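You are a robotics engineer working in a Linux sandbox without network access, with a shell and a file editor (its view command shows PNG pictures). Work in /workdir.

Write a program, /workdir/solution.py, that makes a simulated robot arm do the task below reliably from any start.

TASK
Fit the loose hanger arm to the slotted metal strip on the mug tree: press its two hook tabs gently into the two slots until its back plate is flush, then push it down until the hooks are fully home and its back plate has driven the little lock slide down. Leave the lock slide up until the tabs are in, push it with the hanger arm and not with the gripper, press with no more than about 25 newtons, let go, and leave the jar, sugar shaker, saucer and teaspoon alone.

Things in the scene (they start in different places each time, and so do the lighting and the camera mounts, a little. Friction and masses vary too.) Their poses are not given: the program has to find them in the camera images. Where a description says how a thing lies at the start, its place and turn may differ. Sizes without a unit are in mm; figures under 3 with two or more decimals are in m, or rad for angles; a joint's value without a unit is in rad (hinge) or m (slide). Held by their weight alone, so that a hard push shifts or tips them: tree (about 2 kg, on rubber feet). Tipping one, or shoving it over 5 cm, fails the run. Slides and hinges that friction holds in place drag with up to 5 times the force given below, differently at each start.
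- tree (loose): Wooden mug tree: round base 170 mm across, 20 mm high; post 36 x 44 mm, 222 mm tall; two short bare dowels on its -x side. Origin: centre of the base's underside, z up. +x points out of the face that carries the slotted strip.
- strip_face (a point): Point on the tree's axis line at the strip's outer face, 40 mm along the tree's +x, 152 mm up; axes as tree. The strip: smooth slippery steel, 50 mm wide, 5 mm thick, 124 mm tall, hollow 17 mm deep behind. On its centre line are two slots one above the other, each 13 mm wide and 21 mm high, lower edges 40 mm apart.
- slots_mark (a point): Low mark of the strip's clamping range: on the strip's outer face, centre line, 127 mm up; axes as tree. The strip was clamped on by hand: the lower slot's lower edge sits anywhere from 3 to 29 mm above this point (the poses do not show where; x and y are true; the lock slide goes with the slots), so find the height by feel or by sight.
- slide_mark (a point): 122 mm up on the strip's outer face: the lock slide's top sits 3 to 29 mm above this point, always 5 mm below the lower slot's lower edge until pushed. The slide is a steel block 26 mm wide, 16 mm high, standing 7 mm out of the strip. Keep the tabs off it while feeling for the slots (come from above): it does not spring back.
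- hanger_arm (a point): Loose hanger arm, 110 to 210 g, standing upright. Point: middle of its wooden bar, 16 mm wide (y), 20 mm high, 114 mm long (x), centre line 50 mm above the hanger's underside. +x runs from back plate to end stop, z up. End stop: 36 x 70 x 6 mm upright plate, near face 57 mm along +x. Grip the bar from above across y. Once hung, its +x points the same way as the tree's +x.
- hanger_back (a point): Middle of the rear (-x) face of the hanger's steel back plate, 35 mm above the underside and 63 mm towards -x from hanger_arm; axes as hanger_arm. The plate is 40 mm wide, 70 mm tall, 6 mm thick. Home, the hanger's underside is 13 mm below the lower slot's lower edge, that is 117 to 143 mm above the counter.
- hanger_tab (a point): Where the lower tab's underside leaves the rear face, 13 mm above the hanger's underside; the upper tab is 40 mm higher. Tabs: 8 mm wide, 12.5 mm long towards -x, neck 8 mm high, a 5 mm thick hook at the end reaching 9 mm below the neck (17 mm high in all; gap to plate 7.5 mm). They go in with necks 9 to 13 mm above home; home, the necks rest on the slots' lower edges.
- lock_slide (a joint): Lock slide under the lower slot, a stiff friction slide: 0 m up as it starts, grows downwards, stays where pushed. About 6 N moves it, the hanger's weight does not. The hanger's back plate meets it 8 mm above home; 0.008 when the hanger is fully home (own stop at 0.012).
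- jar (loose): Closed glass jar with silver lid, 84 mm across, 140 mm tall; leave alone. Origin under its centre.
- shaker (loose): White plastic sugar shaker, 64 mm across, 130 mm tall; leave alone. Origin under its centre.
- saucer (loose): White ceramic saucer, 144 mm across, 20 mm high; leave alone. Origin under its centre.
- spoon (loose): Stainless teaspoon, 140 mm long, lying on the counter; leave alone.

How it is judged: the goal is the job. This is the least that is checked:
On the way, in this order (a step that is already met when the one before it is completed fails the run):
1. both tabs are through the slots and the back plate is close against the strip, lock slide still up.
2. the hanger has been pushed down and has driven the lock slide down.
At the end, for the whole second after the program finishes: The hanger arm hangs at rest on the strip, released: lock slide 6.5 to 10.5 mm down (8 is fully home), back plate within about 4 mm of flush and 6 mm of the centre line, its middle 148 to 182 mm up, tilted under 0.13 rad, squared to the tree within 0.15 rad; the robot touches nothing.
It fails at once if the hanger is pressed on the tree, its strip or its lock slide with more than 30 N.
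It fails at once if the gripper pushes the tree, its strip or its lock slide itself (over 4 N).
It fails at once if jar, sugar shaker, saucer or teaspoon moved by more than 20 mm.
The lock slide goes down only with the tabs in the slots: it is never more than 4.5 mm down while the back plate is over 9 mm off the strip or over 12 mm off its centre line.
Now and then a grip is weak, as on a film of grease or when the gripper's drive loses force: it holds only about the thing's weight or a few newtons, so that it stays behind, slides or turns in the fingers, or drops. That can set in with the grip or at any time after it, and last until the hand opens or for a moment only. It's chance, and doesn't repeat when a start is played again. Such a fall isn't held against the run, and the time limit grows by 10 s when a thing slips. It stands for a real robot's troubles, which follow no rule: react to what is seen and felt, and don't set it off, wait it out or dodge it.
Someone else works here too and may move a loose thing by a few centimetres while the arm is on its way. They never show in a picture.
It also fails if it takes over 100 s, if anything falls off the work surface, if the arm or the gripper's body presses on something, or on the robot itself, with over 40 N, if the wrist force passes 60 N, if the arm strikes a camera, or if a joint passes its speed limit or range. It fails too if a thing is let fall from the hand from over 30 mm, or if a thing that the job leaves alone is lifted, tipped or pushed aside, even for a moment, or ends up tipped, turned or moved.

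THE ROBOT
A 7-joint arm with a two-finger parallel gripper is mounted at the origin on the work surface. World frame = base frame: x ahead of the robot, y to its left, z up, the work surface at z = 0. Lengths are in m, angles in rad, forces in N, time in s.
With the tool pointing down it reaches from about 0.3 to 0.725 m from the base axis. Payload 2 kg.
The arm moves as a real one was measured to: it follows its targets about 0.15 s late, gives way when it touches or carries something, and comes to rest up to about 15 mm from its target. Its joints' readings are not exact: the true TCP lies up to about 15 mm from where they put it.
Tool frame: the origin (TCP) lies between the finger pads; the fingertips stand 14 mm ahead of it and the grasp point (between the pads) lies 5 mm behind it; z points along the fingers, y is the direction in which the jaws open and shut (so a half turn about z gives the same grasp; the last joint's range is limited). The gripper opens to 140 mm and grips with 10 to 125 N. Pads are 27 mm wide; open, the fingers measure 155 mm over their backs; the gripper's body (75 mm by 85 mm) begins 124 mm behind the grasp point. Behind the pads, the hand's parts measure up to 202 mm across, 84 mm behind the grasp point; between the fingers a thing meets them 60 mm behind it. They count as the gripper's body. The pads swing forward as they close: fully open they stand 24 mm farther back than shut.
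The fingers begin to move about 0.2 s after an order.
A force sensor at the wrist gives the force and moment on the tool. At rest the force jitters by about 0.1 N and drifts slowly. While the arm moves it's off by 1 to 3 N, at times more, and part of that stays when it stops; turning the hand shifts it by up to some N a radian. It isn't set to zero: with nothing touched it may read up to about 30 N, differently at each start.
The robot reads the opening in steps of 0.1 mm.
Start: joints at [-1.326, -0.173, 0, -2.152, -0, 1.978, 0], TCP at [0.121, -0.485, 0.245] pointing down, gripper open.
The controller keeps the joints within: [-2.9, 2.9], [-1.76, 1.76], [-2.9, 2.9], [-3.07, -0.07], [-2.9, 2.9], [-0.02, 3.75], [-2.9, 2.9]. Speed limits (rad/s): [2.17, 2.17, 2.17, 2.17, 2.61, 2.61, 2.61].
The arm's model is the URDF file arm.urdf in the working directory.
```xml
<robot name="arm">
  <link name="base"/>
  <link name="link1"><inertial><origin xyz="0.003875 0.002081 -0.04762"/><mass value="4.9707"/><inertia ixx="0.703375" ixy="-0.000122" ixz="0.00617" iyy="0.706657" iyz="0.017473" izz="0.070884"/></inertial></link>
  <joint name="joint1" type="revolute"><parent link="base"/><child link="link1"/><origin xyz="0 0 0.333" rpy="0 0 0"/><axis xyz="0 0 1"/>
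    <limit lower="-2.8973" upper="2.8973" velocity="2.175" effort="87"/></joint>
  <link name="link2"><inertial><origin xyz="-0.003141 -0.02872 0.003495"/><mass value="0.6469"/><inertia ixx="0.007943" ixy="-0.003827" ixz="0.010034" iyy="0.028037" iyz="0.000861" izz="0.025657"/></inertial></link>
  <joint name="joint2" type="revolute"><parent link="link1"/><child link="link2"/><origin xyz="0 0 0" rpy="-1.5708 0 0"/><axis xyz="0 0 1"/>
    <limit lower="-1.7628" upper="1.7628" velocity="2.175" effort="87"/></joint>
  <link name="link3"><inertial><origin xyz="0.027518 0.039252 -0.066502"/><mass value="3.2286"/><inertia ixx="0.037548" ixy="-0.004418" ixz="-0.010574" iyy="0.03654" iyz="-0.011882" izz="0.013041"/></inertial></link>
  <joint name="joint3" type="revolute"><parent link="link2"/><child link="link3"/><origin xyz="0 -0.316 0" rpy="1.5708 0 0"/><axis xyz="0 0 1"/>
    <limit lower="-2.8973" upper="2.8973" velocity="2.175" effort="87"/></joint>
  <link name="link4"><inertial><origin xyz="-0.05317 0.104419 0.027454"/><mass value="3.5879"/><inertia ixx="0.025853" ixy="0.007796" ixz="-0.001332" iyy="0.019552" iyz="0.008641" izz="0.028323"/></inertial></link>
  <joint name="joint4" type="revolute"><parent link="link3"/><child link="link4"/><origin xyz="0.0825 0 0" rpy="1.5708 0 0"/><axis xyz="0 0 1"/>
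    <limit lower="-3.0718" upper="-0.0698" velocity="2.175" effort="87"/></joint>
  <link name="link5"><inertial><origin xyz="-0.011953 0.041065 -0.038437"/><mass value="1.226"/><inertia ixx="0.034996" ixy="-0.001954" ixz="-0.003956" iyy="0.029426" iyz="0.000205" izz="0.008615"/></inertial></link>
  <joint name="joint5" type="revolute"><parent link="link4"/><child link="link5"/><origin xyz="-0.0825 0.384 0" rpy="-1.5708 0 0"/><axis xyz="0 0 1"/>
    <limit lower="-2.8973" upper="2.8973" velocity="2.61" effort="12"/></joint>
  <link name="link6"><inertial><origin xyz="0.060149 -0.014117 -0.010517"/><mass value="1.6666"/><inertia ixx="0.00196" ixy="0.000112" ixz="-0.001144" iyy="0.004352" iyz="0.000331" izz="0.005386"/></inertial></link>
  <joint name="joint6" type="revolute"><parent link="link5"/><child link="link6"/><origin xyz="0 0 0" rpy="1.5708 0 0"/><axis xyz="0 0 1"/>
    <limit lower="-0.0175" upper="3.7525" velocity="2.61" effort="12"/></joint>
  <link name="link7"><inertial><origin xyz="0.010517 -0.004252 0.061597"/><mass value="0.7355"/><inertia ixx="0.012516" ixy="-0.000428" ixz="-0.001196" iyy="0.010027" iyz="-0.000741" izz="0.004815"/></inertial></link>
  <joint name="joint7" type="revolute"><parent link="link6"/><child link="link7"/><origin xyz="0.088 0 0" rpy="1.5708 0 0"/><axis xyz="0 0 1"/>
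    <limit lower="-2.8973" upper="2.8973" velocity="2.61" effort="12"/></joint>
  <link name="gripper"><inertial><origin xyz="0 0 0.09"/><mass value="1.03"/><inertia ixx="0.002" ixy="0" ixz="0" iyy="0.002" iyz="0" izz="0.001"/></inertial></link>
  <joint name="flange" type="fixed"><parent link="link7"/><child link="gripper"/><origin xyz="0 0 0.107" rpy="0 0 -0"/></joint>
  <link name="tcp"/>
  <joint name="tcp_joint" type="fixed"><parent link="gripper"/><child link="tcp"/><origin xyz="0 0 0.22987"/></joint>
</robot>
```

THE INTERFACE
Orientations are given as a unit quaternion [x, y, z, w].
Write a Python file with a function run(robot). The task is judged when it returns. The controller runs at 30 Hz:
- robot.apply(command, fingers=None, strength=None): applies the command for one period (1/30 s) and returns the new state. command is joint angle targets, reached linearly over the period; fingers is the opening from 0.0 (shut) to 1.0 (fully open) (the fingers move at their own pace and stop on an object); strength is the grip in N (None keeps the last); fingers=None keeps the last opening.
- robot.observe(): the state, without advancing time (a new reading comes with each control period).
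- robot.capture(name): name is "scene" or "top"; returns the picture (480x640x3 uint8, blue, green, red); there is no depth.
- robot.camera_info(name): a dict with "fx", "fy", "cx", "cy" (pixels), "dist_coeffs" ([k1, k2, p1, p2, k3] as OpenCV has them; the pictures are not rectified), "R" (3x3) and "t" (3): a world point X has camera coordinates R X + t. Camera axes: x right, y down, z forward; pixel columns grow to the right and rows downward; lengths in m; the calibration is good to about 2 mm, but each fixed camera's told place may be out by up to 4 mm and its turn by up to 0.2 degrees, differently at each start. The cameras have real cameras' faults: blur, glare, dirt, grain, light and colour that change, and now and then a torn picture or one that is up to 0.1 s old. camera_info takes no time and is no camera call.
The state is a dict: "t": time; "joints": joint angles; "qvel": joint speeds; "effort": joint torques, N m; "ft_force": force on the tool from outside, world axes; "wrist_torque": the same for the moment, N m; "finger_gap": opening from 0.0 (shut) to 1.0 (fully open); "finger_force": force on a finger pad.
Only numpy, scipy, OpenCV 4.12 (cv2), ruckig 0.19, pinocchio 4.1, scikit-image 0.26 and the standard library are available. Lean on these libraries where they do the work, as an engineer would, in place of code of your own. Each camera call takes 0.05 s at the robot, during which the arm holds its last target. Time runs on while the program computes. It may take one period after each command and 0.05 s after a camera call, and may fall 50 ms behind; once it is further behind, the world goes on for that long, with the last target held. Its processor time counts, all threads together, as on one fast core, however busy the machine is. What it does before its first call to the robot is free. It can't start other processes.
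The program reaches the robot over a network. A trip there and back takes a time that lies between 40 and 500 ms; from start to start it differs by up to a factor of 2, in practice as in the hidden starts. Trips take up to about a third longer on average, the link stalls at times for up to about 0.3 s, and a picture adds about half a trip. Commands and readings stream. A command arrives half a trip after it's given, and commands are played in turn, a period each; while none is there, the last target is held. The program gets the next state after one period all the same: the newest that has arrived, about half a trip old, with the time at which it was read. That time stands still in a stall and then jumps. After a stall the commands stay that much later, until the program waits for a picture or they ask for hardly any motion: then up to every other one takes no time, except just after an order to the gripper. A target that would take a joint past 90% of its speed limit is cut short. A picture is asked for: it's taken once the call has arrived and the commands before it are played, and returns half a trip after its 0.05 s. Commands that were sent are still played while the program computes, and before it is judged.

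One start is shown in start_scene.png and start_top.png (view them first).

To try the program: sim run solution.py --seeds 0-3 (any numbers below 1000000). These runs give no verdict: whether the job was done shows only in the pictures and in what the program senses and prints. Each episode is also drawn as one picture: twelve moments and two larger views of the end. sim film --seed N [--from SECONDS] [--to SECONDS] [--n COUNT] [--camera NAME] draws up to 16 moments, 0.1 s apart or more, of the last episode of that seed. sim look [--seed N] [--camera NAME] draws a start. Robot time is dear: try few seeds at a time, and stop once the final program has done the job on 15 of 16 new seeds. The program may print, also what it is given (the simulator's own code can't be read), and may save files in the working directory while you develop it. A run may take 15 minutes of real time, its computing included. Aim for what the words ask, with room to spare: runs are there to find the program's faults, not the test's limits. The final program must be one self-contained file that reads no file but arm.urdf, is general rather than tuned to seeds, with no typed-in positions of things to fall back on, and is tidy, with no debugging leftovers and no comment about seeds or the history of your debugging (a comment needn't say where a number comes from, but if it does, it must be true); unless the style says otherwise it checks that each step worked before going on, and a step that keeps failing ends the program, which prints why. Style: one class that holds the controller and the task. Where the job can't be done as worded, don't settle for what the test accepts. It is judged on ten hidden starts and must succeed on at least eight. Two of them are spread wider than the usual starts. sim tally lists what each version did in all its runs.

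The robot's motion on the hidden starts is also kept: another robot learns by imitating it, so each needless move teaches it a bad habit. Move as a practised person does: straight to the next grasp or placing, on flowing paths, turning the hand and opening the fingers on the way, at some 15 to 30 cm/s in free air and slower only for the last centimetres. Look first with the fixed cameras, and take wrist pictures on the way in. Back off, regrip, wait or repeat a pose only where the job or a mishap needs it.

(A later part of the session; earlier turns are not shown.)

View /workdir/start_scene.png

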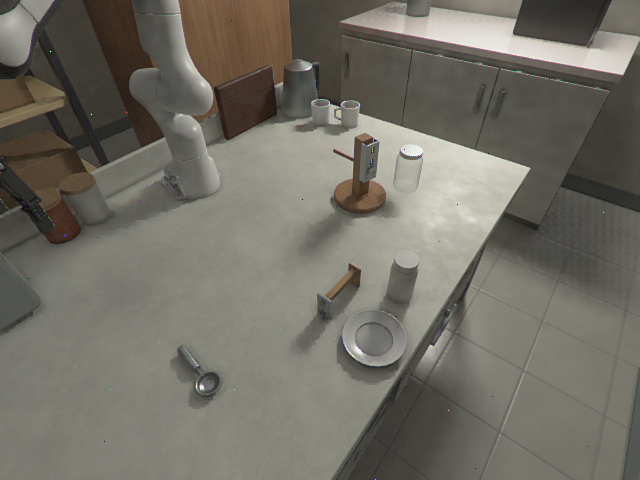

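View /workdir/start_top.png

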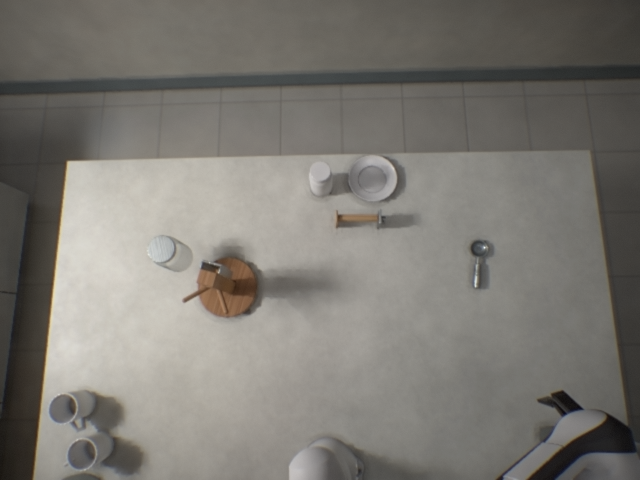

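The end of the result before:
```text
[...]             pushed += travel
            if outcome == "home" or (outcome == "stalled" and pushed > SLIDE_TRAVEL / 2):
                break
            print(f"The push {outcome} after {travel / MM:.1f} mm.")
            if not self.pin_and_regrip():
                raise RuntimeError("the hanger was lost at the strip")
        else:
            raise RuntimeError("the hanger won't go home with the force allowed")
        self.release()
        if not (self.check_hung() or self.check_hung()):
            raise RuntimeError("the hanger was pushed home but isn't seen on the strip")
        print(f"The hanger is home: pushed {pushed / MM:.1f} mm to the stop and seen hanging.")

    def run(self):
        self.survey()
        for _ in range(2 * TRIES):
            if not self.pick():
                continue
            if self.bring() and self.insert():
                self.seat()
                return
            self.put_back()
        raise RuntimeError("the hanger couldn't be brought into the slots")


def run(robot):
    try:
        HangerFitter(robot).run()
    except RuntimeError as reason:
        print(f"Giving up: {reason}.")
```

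```bash
cd /workdir && cat > dev/w2.py <<'E'
import pickle,glob,numpy as np
for f in sorted(glob.glob('data/s*.pkl')):
    L=[l for l in pickle.load(open(f,'rb'))['log'] if l['ph'].startswith('bring')]
    if not L: continue
    F=np.array([l['state']['ft_force']-l['zero'] for l in L]); F=(F[1:]+F[:-1])/2
    print(f[5:-4],'max %.1f end %.1f dq7 %.1f'%(np.linalg.norm(F,axis=1).max(),np.linalg.norm(F[-1]),np.ptp([l['q'][6]-l['q'][0] for l in L])),end=' | ')
E
OMP_NUM_THREADS=1 python3 dev/w2.py
```

```text
s1 max 4.5 end 1.9 dq7 0.1 | s10 max 3.3 end 1.7 dq7 1.0 | s11 max 3.6 end 1.9 dq7 4.8 | s12 max 3.4 end 2.0 dq7 1.9 | s13 max 4.6 end 1.5 dq7 0.2 | s14 max 4.3 end 1.1 dq7 1.7 | s15 max 3.3 end 1.8 dq7 1.9 | s16 max 4.4 end 2.1 dq7 0.6 | s17 max 4.7 end 2.3 dq7 0.7 | s18 max 4.2 end 1.6 dq7 0.2 | s19 max 3.7 end 2.1 dq7 2.3 | s2 max 3.9 end 1.6 dq7 2.2 | s20 max 3.8 end 2.3 dq7 1.1 | s24 max 3.9 end 2.8 dq7 2.8 | s25 max 3.8 end 2.0 dq7 1.2 | s3 max 3.2 end 1.7 dq7 2.4 | s4 max 3.6 end 1.8 dq7 0.8 | s5 max 3.5 end 2.6 dq7 3.5 | s6 max 3.3 end 2.5 dq7 2.3 | s7 max 3.8 end 1.2 dq7 0.3 | s8 max 3.5 end 2.1 dq7 1.4 | s9 max 4.1 end 2.2 dq7 0.8 |
```

```bash
cd /workdir && PYTHONPATH=dev python3 - <<'E'
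from ed import Ed
e=Ed()
e.rep('''        if not (self.check_before_grasp() or self.check_before_grasp()):
            print("The hanger isn't where it was.")
            self.stand_back()
            self.survey()
            return False
''','''        if not self.relocate():
            return False
''')
e.rep('''    def pick(self):
''','''    def relocate(self):
        """Look for the hanger near its last place and, failing that, everywhere. Returns whether it was near."""
        if self.check_before_grasp() or self.check_before_grasp():
            return True
        print("The hanger isn't where it was.")
        self.survey_again()
        return False

    def pick(self):
        """Go to the hanger and close the fingers on its bar. Returns whether they hold it."""
''')
e.rep('''        if self.holding():
            self.move(self.grasp_pose(self.grip, -0.002)''','''        if self.holding():
            self.tare()
            self.move(self.grasp_pose(self.grip, -0.002)''')
e.cut('''
    def stand_back(self):''','    # ------------------------------------------------------------ fitting','''        else:
            self.relocate()

''')
e.rep('''    def check_tree(self, view, cover):''','''    def survey_again(self):
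        """Take the arm out of the cameras' way and find everything anew."""
        if np.linalg.norm(difference(self.rest, self.target)) > 0.01:
            self.follow(self.route(self.rest, HAND_POINTS), fingers=OPENING)
            self.hold(0.1)
        self.survey()

    def check_tree(self, view, cover):''')
e.rep('''        for _ in range(2 * TRIES):
            if not self.pick():''','''        for attempt in range(2 * TRIES):
            if attempt == TRIES:
                self.survey_again()
            if not self.pick():''')
e.rep('''        """Carry the hanger to just in front of the slots and look at it there."""''','''        """Carry the hanger to just in front of the slots. Returns whether it is seen there, well in hand."""''')
e.rep("# The fit. Heights are those of the bar.","# The fit. Home and entry are heights of the bar; a slot's height is that of the lower slot's lower edge.")
e.rep('''        self.tree = None             # (x, y, yaw, slot height)
        self.hanger = None           # (x, y, yaw) where it stands or last stood
        self.bias = np.zeros(3)      # seen minus read position of the tool, in axes that turn with the arm
        self.grip = None             # the tool as seen, in the hanger's frame
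        self.held = None             # the tool as read, in the hanger's frame
        self.felt_shift = np.zeros(3)  # felt minus seen place of the slots, in the strip's axes
        self.doubt = None            # its covariance before anything is felt
''','''        self.tree = None               # (x, y, yaw, slot height)
        self.hanger = None             # (x, y, yaw) where it stands or last stood
        self.bias = np.zeros(3)        # seen minus read position of the tool, in axes that turn with the arm
        self.grip = None               # the tool as seen, in the hanger's frame
        self.held = None               # the tool as read, in the hanger's frame
        self.felt_shift = np.zeros(3)  # felt minus seen place of the slots, in the strip's axes
        self.doubt = None              # its covariance before anything is felt
''')
e.rep('''            self.lags.append(len(self.sent) - np.argmin([np.linalg.norm(q - sent) for _, sent in self.sent]))
            self.lags[-1] = min(self.lags[-1], len(self.sent) - 1)
''','''            nearest = np.argmin([np.linalg.norm(q - sent) for _, sent in self.sent])
            self.lags.append(len(self.sent) - max(nearest, 1))
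''')
e.rep('''def condition(mean, covariance, row, value, spread):
    """Update a Gaussian estimate p with the measurement row @ p = value."""
    gain = covariance @ row / (row @ covariance @ row + spread ** 2)
    return mean + gain * (value - row @ mean), covariance - np.outer(gain, row @ covariance)


''','')
e.rep('''                shift, _ = condition(np.zeros(3), self.doubt, AXES[0], gap, 1.5 * MM)
                self.felt_shift += (gap, *shift[1:])
''','''                # An error along the line of sight shows in the gap, so the gap also tells of side and height.
                self.felt_shift += gap * np.r_[1, self.doubt[0, 1:] / (self.doubt[0, 0] + (1.5 * MM) ** 2)]
''')
e.rep("p, covariance = fit(view, lambda p: trees + bodies(p), start,\n                            [0.008, 0.008, 0.01, 0.01, 0.02, 0.008, 0.008, 0.1 if slipped else 0.02],\n                            [MM, MM, 0.015, 0.015, 0.015, MM, MM, 0.02], [2, 1, 1, 0, 0],\n                            window(view, bodies(start)[:3], 7))",
"p = fit(view, lambda p: trees + bodies(p), start,\n                [0.008, 0.008, 0.01, 0.01, 0.02, 0.008, 0.008, 0.1 if slipped else 0.02],\n                [MM, MM, 0.015, 0.015, 0.015, MM, MM, 0.02], [2, 1, 1, 0, 0], window(view, bodies(start)[:3], 7))")
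e.rep("p, _ = fit(view, lambda p: trees + hanging(p) + ignored(hand), start, [0.001, 0.003, 0.02, 0.01],\n                   [MM","p = fit(view, lambda p: trees + hanging(p) + ignored(hand), start, [0.001, 0.003, 0.02, 0.01],\n                [MM")
e.rep("pixels, _ = fit(view, lambda p: scene(p, standing_bodies(view, self.hanger)), pixels, [2, 2], [0.5, 0.5],\n                        [1","pixels = fit(view, lambda p: scene(p, standing_bodies(view, self.hanger)), pixels, [2, 2], [0.5, 0.5],\n                     [1")
e.rep("window(view, tree_bodies(view, tree), 9))[0]","window(view, tree_bodies(view, tree), 9))")
e.rep("window(view, [(HANGER, standing(hanger))], 9))[0]","window(view, [(HANGER, standing(hanger))], 9))")
e.rep("    Returns the parameters and their covariance.\n","")
e.rep("    covariance, square = np.diag(1 / firmness), np.ones((3, 3), np.uint8)\n","    square = np.ones((3, 3), np.uint8)\n")
e.rep("        covariance = np.linalg.inv(information)\n        change = covariance @ pull\n","        change = np.linalg.solve(information, pull)\n")
e.rep("    return p, covariance\n","    return p\n")
e.rep('''            if until and until():
                return True
        return False

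    def follow''','''            if until and until():
                break

    def follow''')
e.save()
e=Ed('/workdir/dev/run.py'); e.rep("scene(r[0])","scene(r)"); e.rep("p=r[0].copy(),cov=r[1]","p=r.copy()"); e.save()
E
grep -n "fit(\|if self.hold(\|= self.hold(" solution.py; awk 'length>120{print FILENAME": "FNR}' solution.py; sed -n '/def check_tree/,/def check_hung/p' solution.py; sim run solution.py --seeds 100-103
```

```text
396:def misfit(view, bodies, roi):
405:def fit(view, scene, start, spread, steps, blurs, roi):
543:    return fit(view, lambda p: tree_bodies(view, p) + list(cover), tree, [0.01, 0.01, 0.3, slot_spread],
551:    return min(trees, key=lambda t: misfit(view, tree_bodies(view, t), roi))
555:    return fit(view, lambda p: scene([(HANGER, standing(p))]), hanger, [0.01, 0.01, 0.3], [MM, MM, 0.02],
827:        pixels = fit(view, lambda p: scene(p, standing_bodies(view, self.hanger)), pixels, [2, 2], [0.5, 0.5],
865:        p = fit(view, lambda p: trees + bodies(p), start,
893:        p = fit(view, lambda p: trees + hanging(p) + ignored(hand), start, [0.001, 0.003, 0.02, 0.01],
895:        return misfit(view, trees + hanging(p) + hand, roi) < misfit(view, trees + hand, roi) - 0.3
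    def check_tree(self, view, cover):
        """Follow the tree if it has been moved."""
        (tree,), score = match_upright([view], tree_bodies, self.tree, [0], 24, [cover])
        if score > FAIR_MATCH and np.linalg.norm(tree[:2] - self.tree[:2]) > 0.0055:
            (tree,), _ = match_upright([view], tree_bodies, tree, np.linspace(-0.45, 0.45, 7), 4, [cover])
            tree = fit_tree(view, tree, 0.0005, [2, 1, 1, 0, 0], ignored(cover))
            if np.linalg.norm(tree[:2] - self.tree[:2]) > 0.003:
                print("The tree has been moved.")
                self.tree = tree

    def check_before_grasp(self):
        """With the open hand over the hanger, see where the hand really is and whether things were moved.

        Returns False if the hanger should be in sight and isn't.
        """
        view, read, finger = self.look(), self.tool(), finger_shape(self.gap())

        def hand(pixels):
            return hand_bodies(view, nudged(read, shift_for(view, read[:3, 3], pixels, BIAS_AXES)), finger)

        def scene(pixels, body):
            return far_to_near(view, body + hand(pixels), tree_bodies(view, self.tree))

        (pixels,), (score,) = match(view, "finger", [hand((0, 0))], 13)
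        pixels = pixels * (score > FAIR_MATCH)
        self.check_tree(view, hand(pixels))
        cover = hand(pixels)[1:] + tree_bodies(view, self.tree)
        (hanger,), seen = match_upright([view], standing_bodies, self.hanger, np.linspace(-0.6, 0.6, 9), 24, [cover])
        change = hanger - self.hanger
        if seen < FAIR_MATCH and share_in_sight(view, standing_bodies(view, self.hanger), cover) > 0.5:
            return False
        if seen > FAIR_MATCH and (np.linalg.norm(change[:2]) > 0.006 or abs(change[2]) > 0.1):
            self.hanger = fit_standing(view, hanger, lambda body: scene(pixels, body))
        pixels = fit(view, lambda p: scene(p, standing_bodies(view, self.hanger)), pixels, [2, 2], [0.5, 0.5],
                     [1, 0, 0], window(view, hand(pixels)[:2], 6))
        self.note_bias(read, hand(pixels)[-1][1])
        return True

    def check_in_hand(self):
        """See where the held hanger is. Returns False if it has slipped too far in the fingers.

        Its height is taken from the joints, since it was known on the counter; the picture gives the rest.
        """
        view, read, finger = self.look(), self.tool(), finger_shape(BAR_WIDTH)
        tool = nudged(read, self.bias_at(read))
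        in_hand = np.linalg.inv(self.grip)
        axes = (tool @ in_hand)[:3, :3].T

        def poses(p):
            """Tool and hanger from a level shift and turn of both, and a slide (x, z) and pitch in the hand."""
            T = nudged(tool, (*p[:2], 0), p[2:5])
            return nudged(T, -p[5:7] @ axes[::2]), nudged(T, 0, p[7] * axes[1]) @ in_hand

        def bodies(p):
            T, H = poses(p)
            return hand_bodies(view, T, finger, [(HANGER, H)])

        start = np.zeros(8)
        (pixels,), (score,) = match(view, "finger", [bodies(start)], 9)
        start[:2] = shift_for(view, tool[:3, 3], pixels)[:2] * (score > FAIR_MATCH)
        self.check_tree(view, bodies(start))
        trees = tree_bodies(view, self.tree)
        cover, pitches = bodies(start)[2:] + trees, np.arange(-8, 9) * 0.12
        shifts, scores = match(view, "wood", [bodies(np.r_[start[:7], pitch])[1:2] for pitch in pitches], 9, cover)
        _, (in_place,) = match(view, "wood", [bodies(start)[1:2]], 3, cover)
        best = scores.argmax()
        slipped = scores[best] > max(in_place + 0.1, FAIR_MATCH)
        if slipped:
            slide = shift_for(view, tool[:3, 3], shifts[best], axes[::2])
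            tool = nudged(tool, slide)
            start[5:] = *axes[::2] @ slide, pitches[best]
        p = fit(view, lambda p: trees + bodies(p), start,
                [0.008, 0.008, 0.01, 0.01, 0.02, 0.008, 0.008, 0.1 if slipped else 0.02],
                [MM, MM, 0.015, 0.015, 0.015, MM, MM, 0.02], [2, 1, 1, 0, 0], window(view, bodies(start)[:3], 7))
        T, H = poses(np.r_[p[:7], np.clip(p[7], -0.3, 0.3)])
        self.note_bias(read, T)
        self.grip = relative(H, T)
        if np.linalg.norm(p[5:7]) > 0.015 or abs(p[7]) > 0.1:
            return False
        self.held = relative(H, read)
        self.felt_shift = -TOUCH_LATE * AXES[0]
        sight = (H[:3, 3] - view["eye"]) @ strip_pose(self.tree)[:3, :3]
        sight *= (0.006 if slipped else 0.003) / sight[2]
        self.doubt = np.outer(sight, sight) + AXES * (1.2 * MM) ** 2
        return True

    def check_hung(self):
seed 100: ran (18.67 s, 1.01 s of it while the program computed)
  peaks (forces smoothed over 0.04 s; joint_speed as a share of its limit): {'wrist_N': 16.58, 'joint_speed': 0.57}
  printed:
    The hanger is home: pushed 9.2 mm to the stop and seen hanging.
seed 101: ran (18.52 s, 1.0 s of it while the program computed)
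  peaks (forces smoothed over 0.04 s; joint_speed as a share of its limit): {'wrist_N': 17.31, 'joint_speed': 0.5}
  printed:
    The hanger is home: pushed 8.7 mm to the stop and seen hanging.
seed 102: ran (19.45 s, 1.3 s of it while the program computed)
  peaks (forces smoothed over 0.04 s; joint_speed as a share of its limit): {'wrist_N': 17.5, 'joint_speed': 0.53}; upsets: ['hanger was moved 26 mm at 3.8 s']
  printed:
    The hanger is home: pushed 9.2 mm to the stop and seen hanging.
seed 103: ran (20.95 s, 1.18 s of it while the program computed)
  peaks (forces smoothed over 0.04 s; joint_speed as a share of its limit): {'wrist_N': 17.05, 'joint_speed': 0.58}; upsets: ['hanger was moved 18 mm at 3.8 s']
  printed:
    The grip is weak; gripping again.
    The hanger is home: pushed 9.1 mm to the stop and seen hanging.
seed 100 drawn, picture: /workdir/pics/film_64_100.png
seed 101 drawn, picture: /workdir/pics/film_64_101.png
seed 102 drawn, picture: /workdir/pics/film_64_102.png
seed 103 drawn, picture: /workdir/pics/film_64_103.png
4 run
```

View /workdir/pics/film_64_103.png

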